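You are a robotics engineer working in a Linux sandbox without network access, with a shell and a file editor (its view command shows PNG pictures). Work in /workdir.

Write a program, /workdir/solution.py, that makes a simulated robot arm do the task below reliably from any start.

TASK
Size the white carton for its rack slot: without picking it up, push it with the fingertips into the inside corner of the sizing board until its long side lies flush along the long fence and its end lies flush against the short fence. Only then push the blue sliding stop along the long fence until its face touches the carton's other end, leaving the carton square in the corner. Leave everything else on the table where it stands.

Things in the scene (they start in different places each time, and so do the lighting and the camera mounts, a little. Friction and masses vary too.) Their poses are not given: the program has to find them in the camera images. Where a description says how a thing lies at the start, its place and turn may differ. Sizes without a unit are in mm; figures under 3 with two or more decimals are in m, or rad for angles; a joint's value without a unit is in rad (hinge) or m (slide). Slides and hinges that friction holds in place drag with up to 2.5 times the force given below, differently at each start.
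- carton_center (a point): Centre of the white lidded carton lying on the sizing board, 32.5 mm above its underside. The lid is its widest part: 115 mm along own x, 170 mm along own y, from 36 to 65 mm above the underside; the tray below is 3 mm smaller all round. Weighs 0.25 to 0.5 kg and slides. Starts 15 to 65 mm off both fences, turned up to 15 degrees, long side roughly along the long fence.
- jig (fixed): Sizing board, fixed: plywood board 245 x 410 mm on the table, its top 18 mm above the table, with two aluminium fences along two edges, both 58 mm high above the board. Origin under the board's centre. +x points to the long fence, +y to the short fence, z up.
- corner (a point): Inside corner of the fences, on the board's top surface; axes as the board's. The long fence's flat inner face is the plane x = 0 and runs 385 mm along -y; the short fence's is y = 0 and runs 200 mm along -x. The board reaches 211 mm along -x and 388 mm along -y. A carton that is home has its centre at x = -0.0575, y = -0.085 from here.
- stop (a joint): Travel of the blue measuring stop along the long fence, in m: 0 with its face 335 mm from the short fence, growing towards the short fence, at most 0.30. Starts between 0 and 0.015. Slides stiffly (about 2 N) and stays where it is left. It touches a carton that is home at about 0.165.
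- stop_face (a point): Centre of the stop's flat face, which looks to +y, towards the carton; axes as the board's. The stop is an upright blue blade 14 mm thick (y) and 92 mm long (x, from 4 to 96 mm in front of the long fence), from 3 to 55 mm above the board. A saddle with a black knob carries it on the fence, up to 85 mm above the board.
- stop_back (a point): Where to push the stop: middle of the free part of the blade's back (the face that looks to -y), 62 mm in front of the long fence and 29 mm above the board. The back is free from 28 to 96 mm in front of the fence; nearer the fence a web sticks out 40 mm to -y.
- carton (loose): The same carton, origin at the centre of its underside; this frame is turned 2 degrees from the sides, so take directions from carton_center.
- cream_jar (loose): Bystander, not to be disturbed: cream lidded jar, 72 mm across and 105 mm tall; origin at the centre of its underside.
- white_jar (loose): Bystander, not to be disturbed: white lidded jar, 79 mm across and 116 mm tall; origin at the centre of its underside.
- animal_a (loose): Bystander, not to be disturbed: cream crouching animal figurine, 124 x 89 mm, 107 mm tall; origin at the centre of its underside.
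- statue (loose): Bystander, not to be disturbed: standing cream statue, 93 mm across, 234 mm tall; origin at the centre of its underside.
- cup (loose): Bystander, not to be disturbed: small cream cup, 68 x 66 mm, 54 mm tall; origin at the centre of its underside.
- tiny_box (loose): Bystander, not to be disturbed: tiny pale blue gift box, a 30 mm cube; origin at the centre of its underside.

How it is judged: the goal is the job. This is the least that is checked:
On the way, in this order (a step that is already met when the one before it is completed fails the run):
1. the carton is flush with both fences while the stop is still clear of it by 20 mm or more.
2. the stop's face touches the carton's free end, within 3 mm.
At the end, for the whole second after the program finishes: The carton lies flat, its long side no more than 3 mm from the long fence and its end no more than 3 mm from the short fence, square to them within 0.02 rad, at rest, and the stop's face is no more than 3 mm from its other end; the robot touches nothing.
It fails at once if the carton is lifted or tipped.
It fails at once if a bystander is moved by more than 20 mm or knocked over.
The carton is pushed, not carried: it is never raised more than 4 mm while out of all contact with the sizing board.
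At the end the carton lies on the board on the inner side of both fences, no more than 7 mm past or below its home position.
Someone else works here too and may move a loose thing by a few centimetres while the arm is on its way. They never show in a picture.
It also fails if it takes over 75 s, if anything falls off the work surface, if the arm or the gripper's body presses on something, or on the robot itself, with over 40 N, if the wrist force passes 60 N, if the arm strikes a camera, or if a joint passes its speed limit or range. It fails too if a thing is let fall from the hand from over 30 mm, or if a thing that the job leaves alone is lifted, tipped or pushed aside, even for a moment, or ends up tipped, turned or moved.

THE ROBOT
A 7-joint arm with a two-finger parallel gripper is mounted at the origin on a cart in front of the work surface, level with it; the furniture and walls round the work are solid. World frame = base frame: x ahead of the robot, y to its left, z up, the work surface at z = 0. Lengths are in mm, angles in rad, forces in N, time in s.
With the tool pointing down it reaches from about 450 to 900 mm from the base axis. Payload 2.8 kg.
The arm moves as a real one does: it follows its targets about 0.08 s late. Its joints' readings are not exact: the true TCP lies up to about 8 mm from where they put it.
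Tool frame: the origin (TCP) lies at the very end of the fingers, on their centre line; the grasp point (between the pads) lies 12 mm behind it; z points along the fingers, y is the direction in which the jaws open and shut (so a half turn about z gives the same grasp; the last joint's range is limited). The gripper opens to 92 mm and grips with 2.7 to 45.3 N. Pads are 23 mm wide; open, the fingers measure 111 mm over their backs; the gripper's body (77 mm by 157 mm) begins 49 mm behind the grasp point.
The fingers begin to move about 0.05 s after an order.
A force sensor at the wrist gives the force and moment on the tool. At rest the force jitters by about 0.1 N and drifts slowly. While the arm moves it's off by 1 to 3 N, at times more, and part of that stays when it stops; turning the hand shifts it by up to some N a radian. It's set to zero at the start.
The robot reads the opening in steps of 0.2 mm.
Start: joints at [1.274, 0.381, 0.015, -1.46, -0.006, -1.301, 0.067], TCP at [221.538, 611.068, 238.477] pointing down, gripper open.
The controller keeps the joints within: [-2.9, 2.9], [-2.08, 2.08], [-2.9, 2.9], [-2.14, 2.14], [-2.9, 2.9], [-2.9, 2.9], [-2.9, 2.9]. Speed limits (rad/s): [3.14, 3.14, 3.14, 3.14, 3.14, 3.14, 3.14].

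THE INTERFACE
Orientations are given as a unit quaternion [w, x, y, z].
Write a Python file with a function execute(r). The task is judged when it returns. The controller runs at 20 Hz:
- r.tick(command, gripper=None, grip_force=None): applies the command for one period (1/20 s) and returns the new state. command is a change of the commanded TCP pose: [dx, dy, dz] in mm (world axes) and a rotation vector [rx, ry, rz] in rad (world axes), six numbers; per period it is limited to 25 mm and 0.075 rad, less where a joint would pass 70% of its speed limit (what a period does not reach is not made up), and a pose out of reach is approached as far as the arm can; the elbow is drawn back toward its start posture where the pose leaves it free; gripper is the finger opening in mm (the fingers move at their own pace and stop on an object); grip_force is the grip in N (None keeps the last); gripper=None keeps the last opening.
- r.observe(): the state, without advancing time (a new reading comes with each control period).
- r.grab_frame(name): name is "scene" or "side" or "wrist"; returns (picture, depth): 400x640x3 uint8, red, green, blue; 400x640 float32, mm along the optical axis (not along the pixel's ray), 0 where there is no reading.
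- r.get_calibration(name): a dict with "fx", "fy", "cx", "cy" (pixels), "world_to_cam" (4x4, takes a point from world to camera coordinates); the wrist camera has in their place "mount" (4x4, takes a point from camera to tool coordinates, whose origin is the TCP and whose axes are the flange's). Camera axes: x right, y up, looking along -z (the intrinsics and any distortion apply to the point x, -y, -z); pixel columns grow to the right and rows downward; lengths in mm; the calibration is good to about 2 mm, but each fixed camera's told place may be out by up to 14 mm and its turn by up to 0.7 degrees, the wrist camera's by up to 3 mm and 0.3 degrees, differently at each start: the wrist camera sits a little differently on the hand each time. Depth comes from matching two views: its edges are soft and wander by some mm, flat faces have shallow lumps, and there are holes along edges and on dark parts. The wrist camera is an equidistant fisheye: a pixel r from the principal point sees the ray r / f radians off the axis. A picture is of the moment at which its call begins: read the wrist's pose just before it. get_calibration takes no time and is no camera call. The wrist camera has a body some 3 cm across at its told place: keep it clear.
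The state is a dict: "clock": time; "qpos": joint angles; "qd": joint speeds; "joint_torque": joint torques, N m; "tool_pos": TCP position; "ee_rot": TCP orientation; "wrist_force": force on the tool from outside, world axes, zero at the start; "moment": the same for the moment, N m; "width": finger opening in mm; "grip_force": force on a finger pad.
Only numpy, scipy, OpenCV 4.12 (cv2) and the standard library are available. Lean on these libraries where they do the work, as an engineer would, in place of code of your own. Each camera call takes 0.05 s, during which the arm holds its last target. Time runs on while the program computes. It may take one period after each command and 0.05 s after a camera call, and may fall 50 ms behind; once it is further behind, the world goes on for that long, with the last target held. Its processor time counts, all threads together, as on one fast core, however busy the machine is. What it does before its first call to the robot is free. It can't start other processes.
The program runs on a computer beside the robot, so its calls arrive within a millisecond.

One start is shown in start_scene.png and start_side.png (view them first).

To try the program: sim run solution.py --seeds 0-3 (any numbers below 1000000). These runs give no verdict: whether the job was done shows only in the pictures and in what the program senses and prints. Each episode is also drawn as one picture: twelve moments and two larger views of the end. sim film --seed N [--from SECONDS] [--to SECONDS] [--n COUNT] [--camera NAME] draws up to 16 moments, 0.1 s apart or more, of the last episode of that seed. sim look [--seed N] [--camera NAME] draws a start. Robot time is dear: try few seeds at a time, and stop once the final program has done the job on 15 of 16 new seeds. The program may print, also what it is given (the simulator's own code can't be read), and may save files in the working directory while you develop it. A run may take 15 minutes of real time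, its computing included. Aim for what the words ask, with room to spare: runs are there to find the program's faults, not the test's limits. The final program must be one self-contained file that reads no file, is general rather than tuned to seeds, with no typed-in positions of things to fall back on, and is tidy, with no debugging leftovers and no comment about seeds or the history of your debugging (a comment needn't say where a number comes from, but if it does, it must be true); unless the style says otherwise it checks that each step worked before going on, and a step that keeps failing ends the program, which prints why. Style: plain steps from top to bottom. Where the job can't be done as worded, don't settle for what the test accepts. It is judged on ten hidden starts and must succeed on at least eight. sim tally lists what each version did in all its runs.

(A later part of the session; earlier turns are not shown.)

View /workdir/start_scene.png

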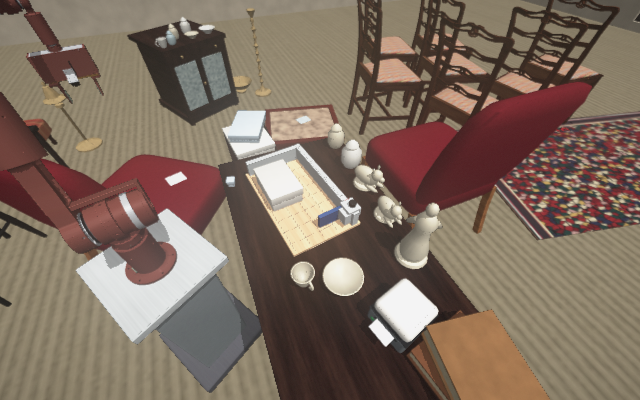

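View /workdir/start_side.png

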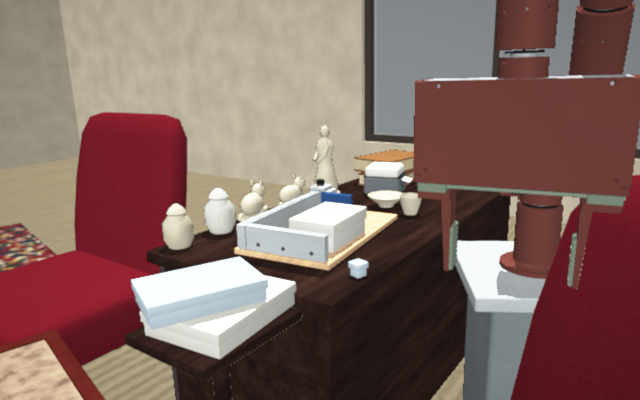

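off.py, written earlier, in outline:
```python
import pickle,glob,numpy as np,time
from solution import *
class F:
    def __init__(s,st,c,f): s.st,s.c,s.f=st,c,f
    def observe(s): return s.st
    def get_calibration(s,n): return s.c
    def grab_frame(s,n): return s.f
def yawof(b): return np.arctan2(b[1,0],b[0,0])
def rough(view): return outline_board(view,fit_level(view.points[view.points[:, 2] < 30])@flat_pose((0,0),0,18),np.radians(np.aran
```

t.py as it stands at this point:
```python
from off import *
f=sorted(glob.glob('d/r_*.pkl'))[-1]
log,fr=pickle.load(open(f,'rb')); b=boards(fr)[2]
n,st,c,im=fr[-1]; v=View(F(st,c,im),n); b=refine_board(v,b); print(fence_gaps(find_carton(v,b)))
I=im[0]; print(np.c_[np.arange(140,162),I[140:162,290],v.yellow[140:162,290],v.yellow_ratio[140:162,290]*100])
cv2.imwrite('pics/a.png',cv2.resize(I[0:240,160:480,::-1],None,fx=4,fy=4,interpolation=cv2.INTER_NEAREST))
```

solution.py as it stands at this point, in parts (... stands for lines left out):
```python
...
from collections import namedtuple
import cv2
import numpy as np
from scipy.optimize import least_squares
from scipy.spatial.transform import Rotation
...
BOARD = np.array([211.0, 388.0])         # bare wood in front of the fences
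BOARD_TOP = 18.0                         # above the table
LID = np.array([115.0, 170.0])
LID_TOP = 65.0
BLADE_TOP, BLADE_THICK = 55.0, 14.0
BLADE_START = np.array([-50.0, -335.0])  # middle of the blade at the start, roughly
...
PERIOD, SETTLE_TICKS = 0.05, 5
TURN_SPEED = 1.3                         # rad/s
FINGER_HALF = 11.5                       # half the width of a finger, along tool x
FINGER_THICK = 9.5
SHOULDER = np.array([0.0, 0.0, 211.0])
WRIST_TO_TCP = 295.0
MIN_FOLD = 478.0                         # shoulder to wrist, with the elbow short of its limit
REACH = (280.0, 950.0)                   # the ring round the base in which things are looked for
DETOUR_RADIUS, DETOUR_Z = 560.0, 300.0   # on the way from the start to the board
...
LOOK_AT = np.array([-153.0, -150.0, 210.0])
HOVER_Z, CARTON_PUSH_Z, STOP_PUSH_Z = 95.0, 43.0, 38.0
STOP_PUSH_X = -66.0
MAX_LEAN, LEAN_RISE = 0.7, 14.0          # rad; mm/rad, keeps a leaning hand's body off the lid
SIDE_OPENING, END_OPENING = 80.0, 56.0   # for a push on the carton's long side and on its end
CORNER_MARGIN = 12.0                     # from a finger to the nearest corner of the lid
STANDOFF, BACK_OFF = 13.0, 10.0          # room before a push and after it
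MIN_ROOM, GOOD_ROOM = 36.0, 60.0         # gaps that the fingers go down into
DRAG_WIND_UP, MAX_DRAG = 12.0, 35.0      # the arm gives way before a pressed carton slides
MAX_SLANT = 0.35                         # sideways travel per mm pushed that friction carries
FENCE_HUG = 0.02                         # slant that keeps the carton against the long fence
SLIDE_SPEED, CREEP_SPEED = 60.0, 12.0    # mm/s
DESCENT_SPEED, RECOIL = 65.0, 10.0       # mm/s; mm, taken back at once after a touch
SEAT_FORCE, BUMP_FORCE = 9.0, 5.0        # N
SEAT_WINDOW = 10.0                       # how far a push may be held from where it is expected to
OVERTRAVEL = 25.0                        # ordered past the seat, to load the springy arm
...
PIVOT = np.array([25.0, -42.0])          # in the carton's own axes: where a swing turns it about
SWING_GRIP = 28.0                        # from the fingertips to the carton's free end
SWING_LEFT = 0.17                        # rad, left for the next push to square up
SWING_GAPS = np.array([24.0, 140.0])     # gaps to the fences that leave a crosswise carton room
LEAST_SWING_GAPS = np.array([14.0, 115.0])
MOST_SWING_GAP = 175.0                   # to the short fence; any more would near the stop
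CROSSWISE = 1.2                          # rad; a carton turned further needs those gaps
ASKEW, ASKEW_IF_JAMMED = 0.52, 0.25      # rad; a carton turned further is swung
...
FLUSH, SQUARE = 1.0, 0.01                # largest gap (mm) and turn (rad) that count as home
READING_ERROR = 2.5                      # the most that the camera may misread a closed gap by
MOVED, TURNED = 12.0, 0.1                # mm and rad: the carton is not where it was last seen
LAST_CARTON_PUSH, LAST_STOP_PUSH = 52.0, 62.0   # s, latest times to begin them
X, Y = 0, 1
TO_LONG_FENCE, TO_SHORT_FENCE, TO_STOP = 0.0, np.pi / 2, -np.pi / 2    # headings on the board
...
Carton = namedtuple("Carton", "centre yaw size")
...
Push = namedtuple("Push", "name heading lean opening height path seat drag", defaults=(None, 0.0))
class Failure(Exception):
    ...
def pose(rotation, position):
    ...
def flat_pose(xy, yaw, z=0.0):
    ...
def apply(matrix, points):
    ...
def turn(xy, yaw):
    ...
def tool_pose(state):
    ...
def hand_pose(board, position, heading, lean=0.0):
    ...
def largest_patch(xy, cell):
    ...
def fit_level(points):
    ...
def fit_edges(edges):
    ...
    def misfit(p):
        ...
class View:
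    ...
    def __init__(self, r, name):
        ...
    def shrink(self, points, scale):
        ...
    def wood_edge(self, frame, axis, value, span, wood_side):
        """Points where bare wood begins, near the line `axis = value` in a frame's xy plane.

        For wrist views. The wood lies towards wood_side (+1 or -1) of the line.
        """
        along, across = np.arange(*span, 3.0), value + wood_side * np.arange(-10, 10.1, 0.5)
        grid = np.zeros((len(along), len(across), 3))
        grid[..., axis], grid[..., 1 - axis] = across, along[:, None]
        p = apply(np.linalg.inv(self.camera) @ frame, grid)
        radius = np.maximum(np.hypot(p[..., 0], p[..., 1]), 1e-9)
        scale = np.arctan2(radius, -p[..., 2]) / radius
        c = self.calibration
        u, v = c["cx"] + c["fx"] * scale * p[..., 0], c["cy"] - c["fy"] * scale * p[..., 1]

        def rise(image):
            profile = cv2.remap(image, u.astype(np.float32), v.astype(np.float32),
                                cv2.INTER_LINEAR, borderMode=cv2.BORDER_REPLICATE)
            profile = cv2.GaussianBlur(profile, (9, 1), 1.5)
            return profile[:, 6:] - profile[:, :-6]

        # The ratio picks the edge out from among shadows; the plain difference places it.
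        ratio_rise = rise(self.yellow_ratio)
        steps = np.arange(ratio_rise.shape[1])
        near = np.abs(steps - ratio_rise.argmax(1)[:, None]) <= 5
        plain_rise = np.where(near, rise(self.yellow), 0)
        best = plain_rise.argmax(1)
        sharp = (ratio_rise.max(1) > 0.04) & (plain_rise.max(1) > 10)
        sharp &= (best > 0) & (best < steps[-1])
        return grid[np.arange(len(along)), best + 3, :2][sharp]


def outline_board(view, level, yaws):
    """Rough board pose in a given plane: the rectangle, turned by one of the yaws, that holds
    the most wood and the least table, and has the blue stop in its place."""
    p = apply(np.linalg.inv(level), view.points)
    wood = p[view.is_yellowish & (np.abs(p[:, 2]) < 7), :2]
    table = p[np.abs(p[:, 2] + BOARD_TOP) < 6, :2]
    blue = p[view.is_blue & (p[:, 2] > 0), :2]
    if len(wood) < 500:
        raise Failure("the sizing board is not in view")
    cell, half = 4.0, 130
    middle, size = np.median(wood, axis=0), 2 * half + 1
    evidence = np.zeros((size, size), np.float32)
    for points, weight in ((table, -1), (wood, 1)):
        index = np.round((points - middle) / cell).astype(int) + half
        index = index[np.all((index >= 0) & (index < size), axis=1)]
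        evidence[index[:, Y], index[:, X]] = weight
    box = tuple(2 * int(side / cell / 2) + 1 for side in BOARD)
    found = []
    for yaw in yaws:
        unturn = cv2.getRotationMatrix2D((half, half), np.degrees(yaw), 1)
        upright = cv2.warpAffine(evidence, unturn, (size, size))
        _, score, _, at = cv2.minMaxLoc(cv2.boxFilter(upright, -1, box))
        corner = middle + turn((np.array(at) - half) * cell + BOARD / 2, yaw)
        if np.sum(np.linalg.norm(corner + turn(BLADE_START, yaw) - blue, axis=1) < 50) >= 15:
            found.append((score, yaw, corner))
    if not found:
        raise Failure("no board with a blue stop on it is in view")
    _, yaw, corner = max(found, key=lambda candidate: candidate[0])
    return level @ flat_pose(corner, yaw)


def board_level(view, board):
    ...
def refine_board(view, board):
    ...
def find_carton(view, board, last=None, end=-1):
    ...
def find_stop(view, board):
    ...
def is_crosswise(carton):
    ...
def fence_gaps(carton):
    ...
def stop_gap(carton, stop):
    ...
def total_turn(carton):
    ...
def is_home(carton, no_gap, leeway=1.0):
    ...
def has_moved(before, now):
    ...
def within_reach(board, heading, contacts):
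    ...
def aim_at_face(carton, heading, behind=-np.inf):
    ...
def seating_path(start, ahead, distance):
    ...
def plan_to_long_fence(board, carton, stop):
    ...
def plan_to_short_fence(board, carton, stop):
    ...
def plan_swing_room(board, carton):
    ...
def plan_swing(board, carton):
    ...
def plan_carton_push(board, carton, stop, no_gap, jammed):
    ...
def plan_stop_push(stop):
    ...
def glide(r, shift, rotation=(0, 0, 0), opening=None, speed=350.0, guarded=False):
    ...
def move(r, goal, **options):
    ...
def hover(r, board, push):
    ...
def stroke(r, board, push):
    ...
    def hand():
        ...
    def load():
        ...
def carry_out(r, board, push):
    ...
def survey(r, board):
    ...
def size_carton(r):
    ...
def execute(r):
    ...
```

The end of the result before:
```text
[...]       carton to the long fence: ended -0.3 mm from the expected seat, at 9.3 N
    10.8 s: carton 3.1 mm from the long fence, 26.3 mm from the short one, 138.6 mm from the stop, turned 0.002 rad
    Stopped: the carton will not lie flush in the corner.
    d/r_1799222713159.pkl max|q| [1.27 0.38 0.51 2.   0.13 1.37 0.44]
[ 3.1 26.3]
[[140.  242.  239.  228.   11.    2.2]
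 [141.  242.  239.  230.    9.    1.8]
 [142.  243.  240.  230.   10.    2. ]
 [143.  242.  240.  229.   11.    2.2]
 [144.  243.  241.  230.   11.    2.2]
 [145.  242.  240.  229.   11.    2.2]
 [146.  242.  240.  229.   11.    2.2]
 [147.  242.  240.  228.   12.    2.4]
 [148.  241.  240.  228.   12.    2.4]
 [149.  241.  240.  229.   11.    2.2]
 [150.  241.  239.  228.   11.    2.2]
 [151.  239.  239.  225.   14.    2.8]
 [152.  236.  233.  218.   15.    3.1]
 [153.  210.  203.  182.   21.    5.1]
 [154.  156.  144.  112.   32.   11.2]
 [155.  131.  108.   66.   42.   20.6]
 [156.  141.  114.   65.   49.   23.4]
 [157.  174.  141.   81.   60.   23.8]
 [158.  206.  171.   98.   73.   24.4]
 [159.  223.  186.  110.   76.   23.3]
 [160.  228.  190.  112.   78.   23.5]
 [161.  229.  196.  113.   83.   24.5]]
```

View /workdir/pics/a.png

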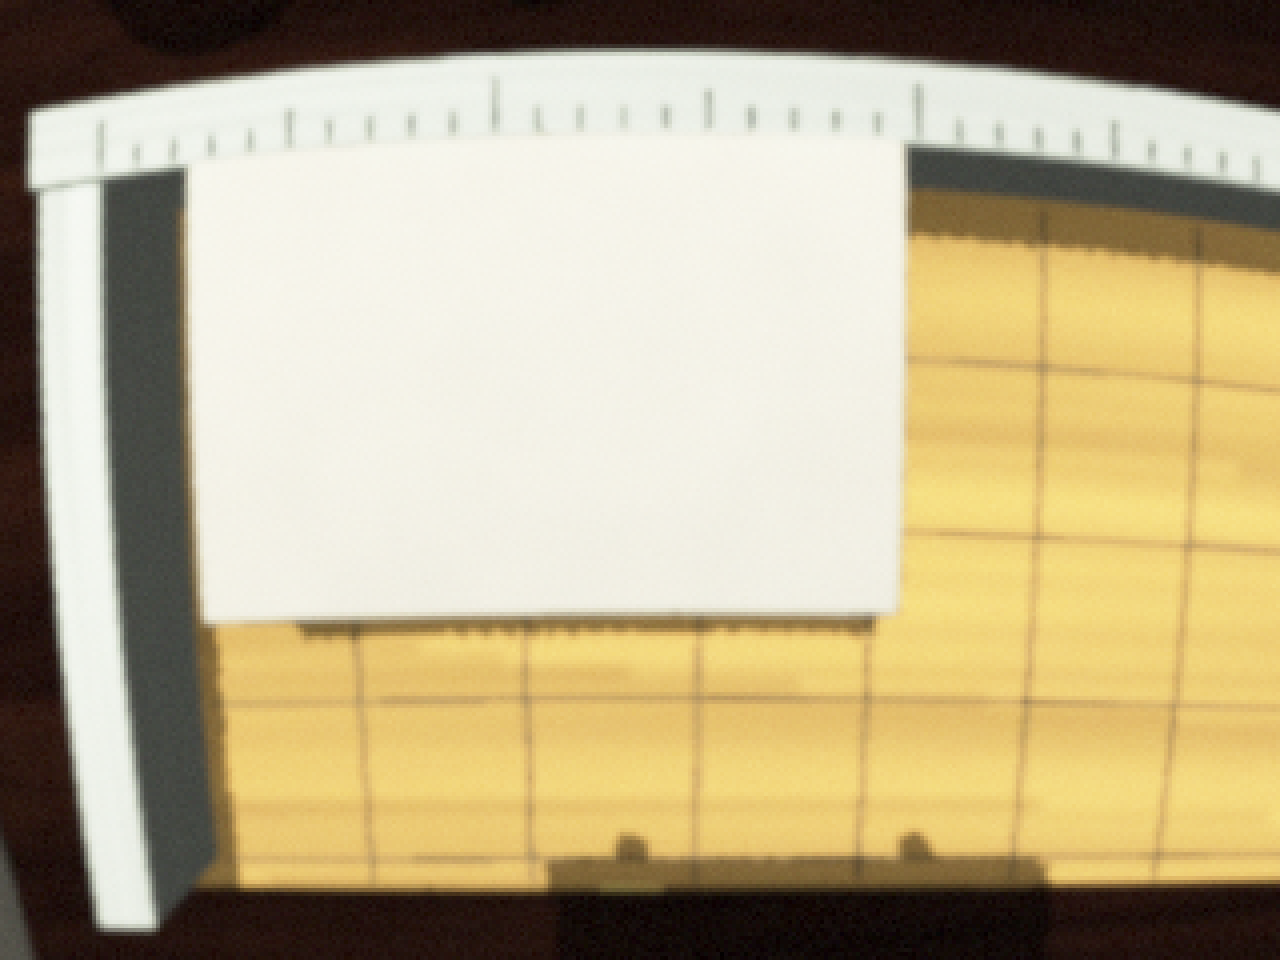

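```bash
cd /workdir; cat > t.py <<'E'
import off,types
from off import *
src=open('solution.py').read(); mods={}
for w in (5,2,1,0):
    m=types.ModuleType('m'); exec(src.replace('[:, None]) <= 5','[:, None]) <= %d'%w),m.__dict__); mods[w]=m
for f in sorted(glob.glob('d/r_*.pkl'))[2:]:
    log,fr=pickle.load(open(f,'rb'))
    if len(log)<150: continue
    b=boards(fr)[2]; n,st,c,im=fr[-1]; o=[]
    for w,m in mods.items():
        v=m.View(F(st,c,im),n); bb=m.refine_board(v,b); k=m.find_carton(v,bb); g=m.fence_gaps(k)
        o.append('%5.1f %5.1f %6.1f %6.3f'%(*g,m.stop_gap(k,m.find_stop(v,bb)),k.yaw))
    print(' | '.join(o))
E
python3 t.py
```

```text
Traceback (most recent call last):
  File "/workdir/t.py", line 11, in <module>
    v=m.View(F(st,c,im),n); bb=m.refine_board(v,b); k=m.find_carton(v,bb); g=m.fence_gaps(k)
                               ~~~~~~~~~~~~~~^^^^^
  File "<string>", line 261, in refine_board
m.Failure: the board's edges are not in view
```

```bash
cd /workdir; sed -i "s/n,st,c,im=fr\[-1\]/n,st,c,im=[x for x in fr if x[1]['tool_pos'][2]>190][-1]/" t.py; python3 t.py
```

```text
  0.5  44.2  111.7  0.001 |   0.1  43.5  111.6  0.002 |  -0.2  43.3  111.4  0.001 |  -0.3  42.9  111.6  0.000
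  0.6   0.3   -0.4  0.000 |   0.2  -0.1   -0.4  0.001 |  -0.2  -0.4    0.1  0.001 |  -0.4  -0.5    0.7  0.004
  1.7   0.5  155.9  0.001 |   1.5   0.3  155.5  0.003 |   0.9   0.1  155.3  0.002 |   0.0   0.4  155.3 -0.001
  0.6   0.3   -0.1  0.001 |   0.4  -0.2   -0.2  0.001 |  -0.1  -0.4    0.3  0.001 |  -0.0  -0.0    0.3  0.000
  0.4   0.3   -0.5  0.001 |   0.0   0.1   -0.6  0.000 |  -0.3  -0.5   -0.3 -0.000 |  -0.5  -0.3   -0.1  0.000
  0.6   0.3   -0.6  0.003 |   0.7  -0.3   -0.5  0.004 |   0.7  -0.6   -0.5  0.005 |   0.3  -0.1    0.0  0.004
  0.9   0.3   -0.9  0.004 |   0.8  -0.1   -0.7  0.004 |   0.4  -0.4   -0.1  0.004 |   0.3  -0.3    0.3  0.004
  0.2   0.5   -0.2 -0.001 |  -0.3  -0.1    0.0 -0.000 |  -0.7   0.0   -0.2 -0.001 |  -0.6  -0.3    0.6 -0.001
  0.2   0.3   -0.3  0.001 |  -0.1  -0.2   -0.3  0.001 |  -0.5  -0.4    0.2 -0.000 |  -0.5  -0.9    0.9  0.005
 17.2  79.5  129.7 -0.663 |  16.6  79.2  129.2 -0.661 |  16.1  79.0  129.3 -0.660 |  15.9  79.1  128.7 -0.658
  0.4   0.4   -0.9 -0.000 |   0.4   0.0   -0.9 -0.000 |   0.1  -0.0   -0.4  0.000 |   0.0  -0.2    0.3  0.000
  1.1   0.7   -0.9 -0.003 |   0.8   0.5   -1.0 -0.003 |   0.5   0.4   -0.7 -0.003 |   0.2   0.4   -0.3 -0.003
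  0.6   0.4   -0.6 -0.000 |  -0.1  -0.0   -0.7  0.000 |  -0.3  -0.2   -0.2  0.000 |  -0.5  -0.4    0.3  0.003
  0.9   0.6   -0.7  0.001 |   0.4   0.0   -0.5  0.000 |   0.1   0.1   -0.5  0.000 |  -0.0   0.3   -0.2 -0.000
  0.6   0.7   -1.1  0.003 |   0.3   0.3   -1.1  0.001 |   0.1   0.3   -1.0  0.000 |   0.1  -0.4    0.1  0.003
  3.1  26.3  138.6  0.002 |   1.5  25.9  139.6 -0.000 |   0.7  25.6  139.9 -0.001 |  -0.0  25.6  139.8 -0.001
```

```bash
cd /workdir; python3 - <<'E'
s=open('solution.py').read()
a=s.index("        # The ratio picks the edge"); b=s.index("def outline_board")
s=s[:a]+'''        # The ratio places the edge whatever the shadows; the plain difference rules out the
        # ratio's noise on dark things.
        ratio_rise = rise(self.yellow_ratio)
        line, best = np.arange(len(along)), ratio_rise.argmax(1)
        sharp = (ratio_rise[line, best] > 0.04) & (rise(self.yellow)[line, best] > 10)
        sharp &= (best > 0) & (best < ratio_rise.shape[1] - 1)
        return grid[line, best + 3, :2][sharp]


'''+s[b:]
open('solution.py','w').write(s)
E
python3 - <<'E'
from off import *
lo=[99]*4
for f in sorted(glob.glob('d/r_*.pkl')):
    log,fr=pickle.load(open(f,'rb')); b=boards(fr)[2]
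    for n,st,c,im in fr[2:]:
        if st['tool_pos'][2]<190: continue
        v=View(F(st,c,im),n); bb=refine_board(v,b); find_stop(v,bb); find_carton(v,bb)
        lo=np.minimum(lo,[len(v.wood_edge(bb,*e)) for e in [(X,0,(-310,-10),-1),(Y,0,(-190,-5),-1),(X,-211,(-375,-10),1),(Y,-388,(-200,-110),1)]])
print('fewest edge points',lo)
E
sim run solution.py --seeds 2000-2007 > o1.txt; grep -vE "drawn|printed" o1.txt
```

```text
fewest edge points [24 21 28 10]
seed 2000: ran (31.77 s, 0.12 s of it while the program computed)
  peaks (forces smoothed over 0.04 s; joint_speed as a share of its limit): {'wrist_N': 13.9, 'joint_speed': 0.54}
    4.1 s: carton 42.0 mm from the long fence, 35.7 mm from the short one, 118.5 mm from the stop, turned -0.078 rad
      carton to the long fence: ended -2.6 mm from the expected seat, at 10.0 N
    10.3 s: carton 0.1 mm from the long fence, 30.1 mm from the short one, 124.3 mm from the stop, turned -0.002 rad
      carton to the short fence: ended -0.0 mm from the expected seat, at 9.4 N
    19.4 s: carton -0.4 mm from the long fence, -0.4 mm from the short one, 156.1 mm from the stop, turned -0.004 rad
      stop to the carton: ended -1.2 mm from the expected seat, at 9.6 N
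    30.5 s: carton -0.3 mm from the long fence, -1.1 mm from the short one, 0.4 mm from the stop, turned -0.002 rad
    Done: the carton is square in the corner and the stop touches its end.
seed 2001: ran (31.92 s, 0.12 s of it while the program computed)
  peaks (forces smoothed over 0.04 s; joint_speed as a share of its limit): {'wrist_N': 12.71, 'joint_speed': 0.53}
    4.1 s: carton 48.8 mm from the long fence, 34.5 mm from the short one, 125.3 mm from the stop, turned 0.106 rad
      carton to the long fence: ended +1.2 mm from the expected seat, at 9.4 N
    10.7 s: carton -0.1 mm from the long fence, 40.7 mm from the short one, 119.0 mm from the stop, turned -0.002 rad
      carton to the short fence: ended -2.7 mm from the expected seat, at 9.2 N
    19.8 s: carton -0.3 mm from the long fence, -0.7 mm from the short one, 160.7 mm from the stop, turned -0.002 rad
      stop to the carton: ended -2.6 mm from the expected seat, at 9.0 N
    30.6 s: carton 0.1 mm from the long fence, -0.6 mm from the short one, -0.0 mm from the stop, turned 0.001 rad
    Done: the carton is square in the corner and the stop touches its end.
seed 2002: ran (32.06 s, 0.11 s of it while the program computed)
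  peaks (forces smoothed over 0.04 s; joint_speed as a share of its limit): {'wrist_N': 13.19, 'joint_speed': 0.55}
    4.1 s: carton 64.2 mm from the long fence, 47.1 mm from the short one, 102.3 mm from the stop, turned -0.295 rad
      carton to the long fence: ended -1.1 mm from the expected seat, at 9.4 N
    11.0 s: carton 0.1 mm from the long fence, 27.5 mm from the short one, 122.1 mm from the stop, turned 0.002 rad
      carton to the short fence: ended -2.2 mm from the expected seat, at 9.4 N
    19.9 s: carton 0.0 mm from the long fence, -0.0 mm from the short one, 149.8 mm from the stop, turned 0.002 rad
      stop to the carton: ended -2.3 mm from the expected seat, at 9.5 N
    30.8 s: carton 0.1 mm from the long fence, -0.4 mm from the short one, 0.3 mm from the stop, turned 0.004 rad
    Done: the carton is square in the corner and the stop touches its end.
seed 2003: ran (50.11 s, 0.11 s of it while the program computed)
  peaks (forces smoothed over 0.04 s; joint_speed as a share of its limit): {'wrist_N': 11.57, 'joint_speed': 0.57}
    4.1 s: carton crosswise, 23.0 mm from the long fence, 52.1 mm from the short one, 163.2 mm from the stop, turned -0.035 rad
      carton away from the fences: went 103 of 103 mm, at 4.0 N
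    13.6 s: carton crosswise, 22.9 mm from the long fence, 134.8 mm from the short one, 80.4 mm from the stop, turned 0.004 rad
      carton round: went 195 of 194 mm, at 1.2 N
    22.1 s: carton 42.3 mm from the long fence, 44.8 mm from the short one, 115.2 mm from the stop, turned 0.140 rad
      carton to the long fence: ended +0.6 mm from the expected seat, at 9.1 N
    28.6 s: carton 0.3 mm from the long fence, 54.1 mm from the short one, 105.8 mm from the stop, turned -0.001 rad
      carton to the short fence: ended -2.7 mm from the expected seat, at 9.5 N
    37.9 s: carton 0.4 mm from the long fence, -0.1 mm from the short one, 160.2 mm from the stop, turned 0.002 rad
      stop to the carton: ended -2.7 mm from the expected seat, at 9.7 N
    48.8 s: carton 0.3 mm from the long fence, 0.2 mm from the short one, 0.4 mm from the stop, turned 0.001 rad
    Done: the carton is square in the corner and the stop touches its end.
seed 2004: ran (32.0 s, 0.1 s of it while the program computed)
  peaks (forces smoothed over 0.04 s; joint_speed as a share of its limit): {'wrist_N': 13.83, 'joint_speed': 0.52}
    4.5 s: carton 37.3 mm from the long fence, 51.9 mm from the short one, 108.9 mm from the stop, turned 0.077 rad
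      carton to the long fence: ended -1.8 mm from the expected seat, at 10.1 N
    10.8 s: carton -0.5 mm from the long fence, 57.0 mm from the short one, 103.2 mm from the stop, turned -0.000 rad
      carton to the short fence: ended -2.0 mm from the expected seat, at 9.3 N
    19.9 s: carton -0.3 mm from the long fence, -0.1 mm from the short one, 160.3 mm from the stop, turned 0.001 rad
      stop to the carton: ended -2.1 mm from the expected seat, at 9.2 N
    30.7 s: carton -0.7 mm from the long fence, 0.0 mm from the short one, 0.4 mm from the stop, turned 0.001 rad
    Done: the carton is square in the corner and the stop touches its end.
seed 2005: ran (33.65 s, 0.1 s of it while the program computed)
  peaks (forces smoothed over 0.04 s; joint_speed as a share of its limit): {'wrist_N': 11.7, 'joint_speed': 0.57}
    4.2 s: carton 47.6 mm from the long fence, 130.6 mm from the short one, 35.5 mm from the stop, turned -0.102 rad
      carton to the long fence: ended -1.0 mm from the expected seat, at 9.8 N
    10.8 s: carton -0.5 mm from the long fence, 107.0 mm from the short one, 58.4 mm from the stop, turned 0.002 rad
      carton to the short fence: ended +1.0 mm from the expected seat, at 9.5 N
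    21.0 s: carton -0.0 mm from the long fence, -0.2 mm from the short one, 165.7 mm from the stop, turned 0.003 rad
      stop to the carton: ended +1.2 mm from the expected seat, at 9.3 N
    32.4 s: carton -0.2 mm from the long fence, -0.1 mm from the short one, -0.2 mm from the stop, turned 0.001 rad
    Done: the carton is square in the corner and the stop touches its end.
seed 2006: ran (31.5 s, 0.1 s of it while the program computed)
  peaks (forces smoothed over 0.04 s; joint_speed as a share of its limit): {'wrist_N': 14.92, 'joint_speed': 0.58}
    4.0 s: carton 40.7 mm from the long fence, 19.2 mm from the short one, 129.5 mm from the stop, turned 0.087 rad
      carton to the long fence: ended +1.1 mm from the expected seat, at 10.6 N
    10.7 s: carton -0.3 mm from the long fence, 23.9 mm from the short one, 124.9 mm from the stop, turned 0.003 rad
      carton to the short fence: ended -3.6 mm from the expected seat, at 9.2 N
    19.4 s: carton -0.3 mm from the long fence, -0.4 mm from the short one, 149.3 mm from the stop, turned 0.002 rad
      stop to the carton: ended -3.7 mm from the expected seat, at 9.8 N
    30.2 s: carton -0.4 mm from the long fence, -0.5 mm from the short one, 0.2 mm from the stop, turned 0.004 rad
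    Done: the carton is square in the corner and the stop touches its end.
seed 2007: ran (32.95 s, 0.15 s of it while the program computed)
  peaks (forces smoothed over 0.04 s; joint_speed as a share of its limit): {'wrist_N': 11.7, 'joint_speed': 0.56}
    4.3 s: carton 64.6 mm from the long fence, 53.7 mm from the short one, 98.6 mm from the stop, turned -0.239 rad
      carton to the long fence: ended +1.5 mm from the expected seat, at 9.8 N
    11.3 s: carton 0.0 mm from the long fence, 39.0 mm from the short one, 113.6 mm from the stop, turned -0.003 rad
      carton to the short fence: ended +0.9 mm from the expected seat, at 9.3 N
    20.7 s: carton 0.1 mm from the long fence, 0.2 mm from the short one, 152.3 mm from the stop, turned -0.001 rad
      stop to the carton: ended +0.7 mm from the expected seat, at 9.6 N
    31.6 s: carton 0.1 mm from the long fence, -0.0 mm from the short one, -0.5 mm from the stop, turned 0.003 rad
    Done: the carton is square in the corner and the stop touches its end.
8 run
```

```bash
cd /workdir; sim run solution.py --seeds 2008-2015 > o2.txt; grep -vE "drawn|printed" o2.txt; python3 - <<'E'
import cv2,glob,numpy as np
ims=[]
for s in range(2000,2016):
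    I=cv2.imread(glob.glob('pics/film_*_%d.png'%s)[0]); J=I[675:1025,60:560].copy(); cv2.putText(J,str(s),(5,20),0,.7,(0,255,255),2); ims.append(J)
cv2.imwrite('pics/a.png',np.vstack([np.hstack(ims[i:i+4]) for i in range(0,16,4)]))
E
sim tally; sed -n 1,75p solution.py; awk 'length>100' solution.py
```

View /workdir/pics/a.png

```text
seed 2008: ran (58.3 s, 0.1 s of it while the program computed)
  peaks (forces smoothed over 0.04 s; joint_speed as a share of its limit): {'wrist_N': 15.49, 'joint_speed': 0.61}
    4.2 s: carton crosswise, 20.2 mm from the long fence, 35.7 mm from the short one, 183.7 mm from the stop, turned -0.024 rad
      carton to the long fence: ended +3.8 mm from the expected seat, at 9.8 N
    12.2 s: carton crosswise, -0.8 mm from the long fence, 71.3 mm from the short one, 148.1 mm from the stop, turned 0.008 rad
      carton away from the fences: went 88 of 88 mm, at 1.4 N
    21.4 s: carton crosswise, 19.5 mm from the long fence, 136.7 mm from the short one, 81.0 mm from the stop, turned 0.000 rad
      carton round: went 194 of 194 mm, at 0.7 N
    29.8 s: carton 38.9 mm from the long fence, 48.5 mm from the short one, 113.8 mm from the stop, turned 0.188 rad
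      carton to the long fence: ended +3.8 mm from the expected seat, at 9.5 N
    36.6 s: carton -0.9 mm from the long fence, 60.7 mm from the short one, 102.0 mm from the stop, turned -0.002 rad
      carton to the short fence: ended -1.3 mm from the expected seat, at 9.4 N
    46.1 s: carton -0.4 mm from the long fence, -0.2 mm from the short one, 163.5 mm from the stop, turned 0.002 rad
      stop to the carton: ended -1.4 mm from the expected seat, at 9.7 N
    57.0 s: carton -0.4 mm from the long fence, -0.8 mm from the short one, 0.6 mm from the stop, turned 0.003 rad
    Done: the carton is square in the corner and the stop touches its end.
seed 2009: ran (32.07 s, 0.12 s of it while the program computed)
  peaks (forces smoothed over 0.04 s; joint_speed as a share of its limit): {'wrist_N': 15.44, 'joint_speed': 0.53}
    4.2 s: carton 51.9 mm from the long fence, 38.5 mm from the short one, 112.7 mm from the stop, turned -0.136 rad
      carton to the long fence: ended +0.5 mm from the expected seat, at 10.5 N
    10.9 s: carton -0.4 mm from the long fence, 31.2 mm from the short one, 121.0 mm from the stop, turned -0.001 rad
      carton to the short fence: ended -0.2 mm from the expected seat, at 9.4 N
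    20.0 s: carton -0.2 mm from the long fence, -0.0 mm from the short one, 152.2 mm from the stop, turned 0.000 rad
      stop to the carton: ended -0.5 mm from the expected seat, at 9.2 N
    30.8 s: carton -0.4 mm from the long fence, 0.2 mm from the short one, -0.0 mm from the stop, turned -0.002 rad
    Done: the carton is square in the corner and the stop touches its end.
seed 2010: ran (32.01 s, 0.11 s of it while the program computed)
  peaks (forces smoothed over 0.04 s; joint_speed as a share of its limit): {'wrist_N': 11.82, 'joint_speed': 0.58}
    4.2 s: carton 60.0 mm from the long fence, 32.8 mm from the short one, 126.4 mm from the stop, turned -0.221 rad
      carton to the long fence: ended +0.9 mm from the expected seat, at 9.4 N
    11.2 s: carton 0.1 mm from the long fence, 20.6 mm from the short one, 140.5 mm from the stop, turned -0.004 rad
      carton to the short fence: ended -2.9 mm from the expected seat, at 9.2 N
    19.9 s: carton 0.3 mm from the long fence, 0.5 mm from the short one, 159.7 mm from the stop, turned -0.001 rad
      stop to the carton: ended -2.6 mm from the expected seat, at 9.3 N
    30.7 s: carton 0.3 mm from the long fence, -0.4 mm from the short one, -0.3 mm from the stop, turned 0.001 rad
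    Done: the carton is square in the corner and the stop touches its end.
seed 2011: ran (34.17 s, 0.12 s of it while the program computed)
  peaks (forces smoothed over 0.04 s; joint_speed as a share of its limit): {'wrist_N': 10.74, 'joint_speed': 0.59}
    4.1 s: carton 65.9 mm from the long fence, 120.6 mm from the short one, 45.1 mm from the stop, turned -0.196 rad
      carton to the long fence: ended -0.9 mm from the expected seat, at 9.0 N
    10.9 s: carton 0.1 mm from the long fence, 104.6 mm from the short one, 60.5 mm from the stop, turned 0.002 rad
      carton to the short fence: ended -0.5 mm from the expected seat, at 9.3 N
    21.2 s: carton 0.4 mm from the long fence, 0.3 mm from the short one, 164.7 mm from the stop, turned 0.002 rad
      stop to the carton: ended -0.6 mm from the expected seat, at 9.2 N
    32.9 s: carton 0.6 mm from the long fence, -0.1 mm from the short one, 0.4 mm from the stop, turned 0.004 rad
    Done: the carton is square in the corner and the stop touches its end.
seed 2012: ran (32.59 s, 0.09 s of it while the program computed)
  peaks (forces smoothed over 0.04 s; joint_speed as a share of its limit): {'wrist_N': 14.62, 'joint_speed': 0.53}
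    4.3 s: carton 33.7 mm from the long fence, 51.9 mm from the short one, 107.9 mm from the stop, turned 0.131 rad
      carton to the long fence: ended -0.4 mm from the expected seat, at 10.2 N
    10.7 s: carton -0.3 mm from the long fence, 59.5 mm from the short one, 100.4 mm from the stop, turned 0.000 rad
      carton to the short fence: ended -1.1 mm from the expected seat, at 9.4 N
    20.2 s: carton -0.2 mm from the long fence, -0.1 mm from the short one, 159.7 mm from the stop, turned 0.004 rad
      stop to the carton: ended -1.2 mm from the expected seat, at 9.1 N
    31.3 s: carton -0.2 mm from the long fence, -0.2 mm from the short one, 0.1 mm from the stop, turned 0.003 rad
    Done: the carton is square in the corner and the stop touches its end.
seed 2013: ran (32.04 s, 0.09 s of it while the program computed)
  peaks (forces smoothed over 0.04 s; joint_speed as a share of its limit): {'wrist_N': 12.82, 'joint_speed': 0.53}
    4.0 s: carton 58.2 mm from the long fence, 46.1 mm from the short one, 103.0 mm from the stop, turned 0.206 rad
      carton to the long fence: ended -2.7 mm from the expected seat, at 9.1 N
    10.6 s: carton 0.0 mm from the long fence, 57.9 mm from the short one, 91.4 mm from the stop, turned -0.000 rad
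      carton to the short fence: ended -1.0 mm from the expected seat, at 9.1 N
    19.7 s: carton 0.4 mm from the long fence, 0.0 mm from the short one, 149.4 mm from the stop, turned 0.003 rad
      stop to the carton: ended -1.1 mm from the expected seat, at 9.2 N
    30.7 s: carton 0.2 mm from the long fence, 0.1 mm from the short one, -0.2 mm from the stop, turned 0.002 rad
    Done: the carton is square in the corner and the stop touches its end.
seed 2014: ran (32.7 s, 0.1 s of it while the program computed)
  peaks (forces smoothed over 0.04 s; joint_speed as a share of its limit): {'wrist_N': 12.38, 'joint_speed': 0.53}
    4.2 s: carton 54.3 mm from the long fence, 50.0 mm from the short one, 103.8 mm from the stop, turned 0.063 rad
      carton to the long fence: ended -1.6 mm from the expected seat, at 9.0 N
    10.8 s: carton -0.4 mm from the long fence, 52.9 mm from the short one, 101.0 mm from the stop, turned -0.000 rad
      carton to the short fence: ended -0.3 mm from the expected seat, at 9.6 N
    20.1 s: carton -0.4 mm from the long fence, -0.1 mm from the short one, 154.1 mm from the stop, turned 0.000 rad
      stop to the carton: ended -0.5 mm from the expected seat, at 9.7 N
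    31.4 s: carton 0.1 mm from the long fence, -0.3 mm from the short one, 0.2 mm from the stop, turned 0.002 rad
    Done: the carton is square in the corner and the stop touches its end.
seed 2015: ran (32.5 s, 0.15 s of it while the program computed)
  peaks (forces smoothed over 0.04 s; joint_speed as a share of its limit): {'wrist_N': 11.14, 'joint_speed': 0.56}
    4.2 s: carton 61.0 mm from the long fence, 75.8 mm from the short one, 84.2 mm from the stop, turned -0.021 rad
      carton to the long fence: ended +1.1 mm from the expected seat, at 9.2 N
    10.9 s: carton -0.2 mm from the long fence, 74.2 mm from the short one, 85.2 mm from the stop, turned 0.001 rad
      carton to the short fence: ended -3.0 mm from the expected seat, at 9.3 N
    20.4 s: carton 0.0 mm from the long fence, 0.2 mm from the short one, 159.0 mm from the stop, turned 0.001 rad
      stop to the carton: ended -2.9 mm from the expected seat, at 9.1 N
    31.2 s: carton 0.3 mm from the long fence, -0.3 mm from the short one, 0.3 mm from the stop, turned 0.002 rad
    Done: the carton is square in the corner and the stop touches its end.
8 run
versions 1-4: 10 runs
version 5, probe3.py: 24 runs, on seeds 4-27; peak wrist force 0 N, highest fall 0 mm, largest shift of a thing to be left alone 0 mm
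version 6, dev.py: 4 runs, on seeds 9-10,13,25; peak wrist force 16 N, highest fall 0 mm, largest shift of a thing to be left alone 0 mm
version 7, probe3.py: 40 runs, on seeds 28-67; peak wrist force 0 N, highest fall 0 mm, largest shift of a thing to be left alone 0 mm
version 8, dev.py: 3 runs, on seeds 9,62,66; peak wrist force 22 N, highest fall 0 mm, largest shift of a thing to be left alone 0 mm
version 9, dev.py: 2 runs, on seeds 6,52; peak wrist force 17 N, highest fall 0 mm, largest shift of a thing to be left alone 0 mm
version 10, dev2.py: 1 runs, on seeds 66; peak wrist force 22 N, highest fall 0 mm, largest shift of a thing to be left alone 0 mm
version 11, dev.py: 3 runs, on seeds 6,13,60; peak wrist force 17 N, highest fall 0 mm, largest shift of a thing to be left alone 0 mm
version 12, dev2.py: 1 runs, on seeds 66; peak wrist force 44 N, highest fall 0 mm, largest shift of a thing to be left alone 0 mm
version 13, dev2.py: 1 runs, on seeds 66; peak wrist force 24 N, highest fall 0 mm, largest shift of a thing to be left alone 0 mm
version 14, solution.py: 16 runs, on seeds 1000-1015; peak wrist force 15 N, highest fall 0 mm, largest shift of a thing to be left alone 0 mm
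version 15, dev2.py: 1 runs, on seeds 1009; peak wrist force 13 N, highest fall 0 mm, largest shift of a thing to be left alone 0 mm
version 16, solution.py as it stands: 16 runs, on seeds 2000-2015; peak wrist force 16 N, highest fall 0 mm, largest shift of a thing to be left alone 0 mm
"""Push the carton into the corner of the sizing board, then slide the stop up to it.

Lengths are in mm. "Board coordinates" have their origin in the fences' inside corner on
the board's top: the long fence's face is x = 0, the short fence's is y = 0, z is up.
"""
from collections import namedtuple

import cv2
import numpy as np
from scipy.optimize import least_squares
from scipy.spatial.transform import Rotation

# The things on the table.
BOARD = np.array([211.0, 388.0])         # bare wood in front of the fences
BOARD_TOP = 18.0                         # above the table
LID = np.array([115.0, 170.0])
LID_TOP = 65.0
BLADE_TOP, BLADE_THICK = 55.0, 14.0
BLADE_START = np.array([-50.0, -335.0])  # middle of the blade at the start, roughly

# The robot.
PERIOD, SETTLE_TICKS = 0.05, 5
TURN_SPEED = 1.3                         # rad/s
FINGER_HALF = 11.5                       # half the width of a finger, along tool x
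FINGER_THICK = 9.5
SHOULDER = np.array([0.0, 0.0, 211.0])
WRIST_TO_TCP = 295.0
MIN_FOLD = 478.0                         # shoulder to wrist, with the elbow short of its limit
REACH = (280.0, 950.0)                   # the ring round the base in which things are looked for
DETOUR_RADIUS, DETOUR_Z = 560.0, 300.0   # on the way from the start to the board

# The pushes. Places and heights are those of the TCP, in board coordinates.
LOOK_AT = np.array([-153.0, -150.0, 210.0])
HOVER_Z, CARTON_PUSH_Z, STOP_PUSH_Z = 95.0, 43.0, 38.0
STOP_PUSH_X = -66.0
MAX_LEAN, LEAN_RISE = 0.7, 14.0          # rad; mm/rad, keeps a leaning hand's body off the lid
SIDE_OPENING, END_OPENING = 80.0, 56.0   # for a push on the carton's long side and on its end
CORNER_MARGIN = 12.0                     # from a finger to the nearest corner of the lid
STANDOFF, BACK_OFF = 13.0, 10.0          # room before a push and after it
MIN_ROOM, GOOD_ROOM = 36.0, 60.0         # gaps that the fingers go down into
DRAG_WIND_UP, MAX_DRAG = 12.0, 35.0      # the arm gives way before a pressed carton slides
MAX_SLANT = 0.35                         # sideways travel per mm pushed that friction carries
FENCE_HUG = 0.02                         # slant that keeps the carton against the long fence
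SLIDE_SPEED, CREEP_SPEED = 60.0, 12.0    # mm/s
DESCENT_SPEED, RECOIL = 65.0, 10.0       # mm/s; mm, taken back at once after a touch
SEAT_FORCE, BUMP_FORCE = 9.0, 5.0        # N
SEAT_WINDOW = 10.0                       # how far a push may be held from where it is expected to
OVERTRAVEL = 25.0                        # ordered past the seat, to load the springy arm

# Swinging a carton round that lies crosswise or very askew.
PIVOT = np.array([25.0, -42.0])          # in the carton's own axes: where a swing turns it about
SWING_GRIP = 28.0                        # from the fingertips to the carton's free end
SWING_LEFT = 0.17                        # rad, left for the next push to square up
SWING_GAPS = np.array([24.0, 140.0])     # gaps to the fences that leave a crosswise carton room
LEAST_SWING_GAPS = np.array([14.0, 115.0])
MOST_SWING_GAP = 175.0                   # to the short fence; any more would near the stop
CROSSWISE = 1.2                          # rad; a carton turned further needs those gaps
ASKEW, ASKEW_IF_JAMMED = 0.52, 0.25      # rad; a carton turned further is swung

# The checks.
FLUSH, SQUARE = 1.0, 0.01                # largest gap (mm) and turn (rad) that count as home
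READING_ERROR = 2.5                      # the most that the camera may misread a closed gap by
MOVED, TURNED = 12.0, 0.1                # mm and rad: the carton is not where it was last seen
LAST_CARTON_PUSH, LAST_STOP_PUSH = 52.0, 62.0   # s, latest times to begin them

X, Y = 0, 1
TO_LONG_FENCE, TO_SHORT_FENCE, TO_STOP = 0.0, np.pi / 2, -np.pi / 2    # headings on the board

# yaw is within about 45 degrees of zero; size is the lid's along x and y before that turn.
Carton = namedtuple("Carton", "centre yaw size")
# path: the TCP's way over the board; seat: how far along it the load should be held, if at all;
# drag: how far to take a seated carton along the long fence.
Push = namedtuple("Push", "name heading lean opening height path seat drag", defaults=(None, 0.0))
```

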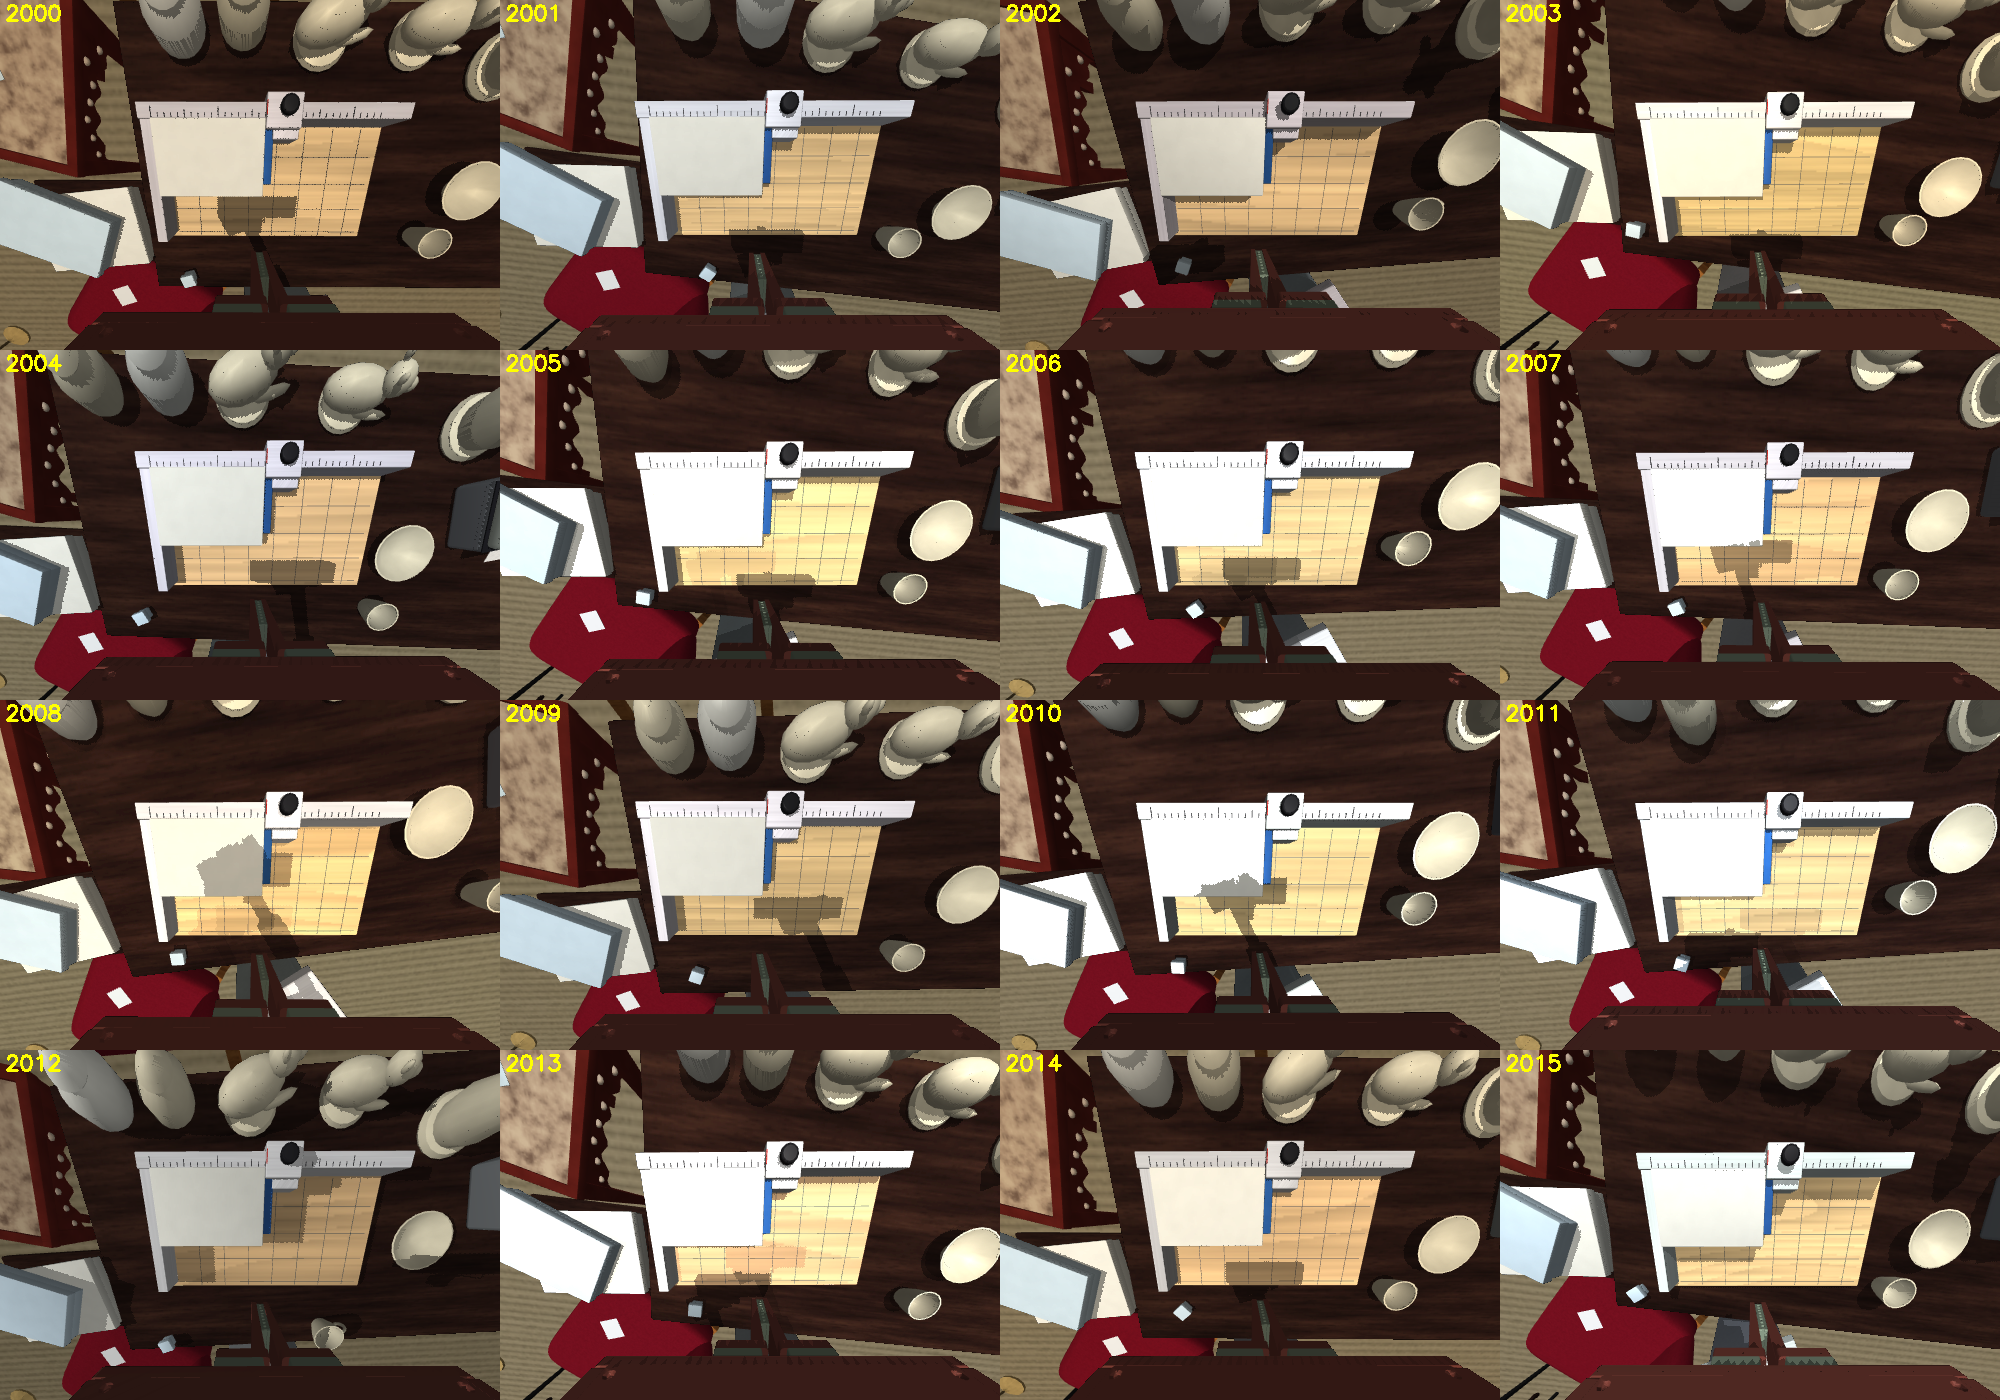

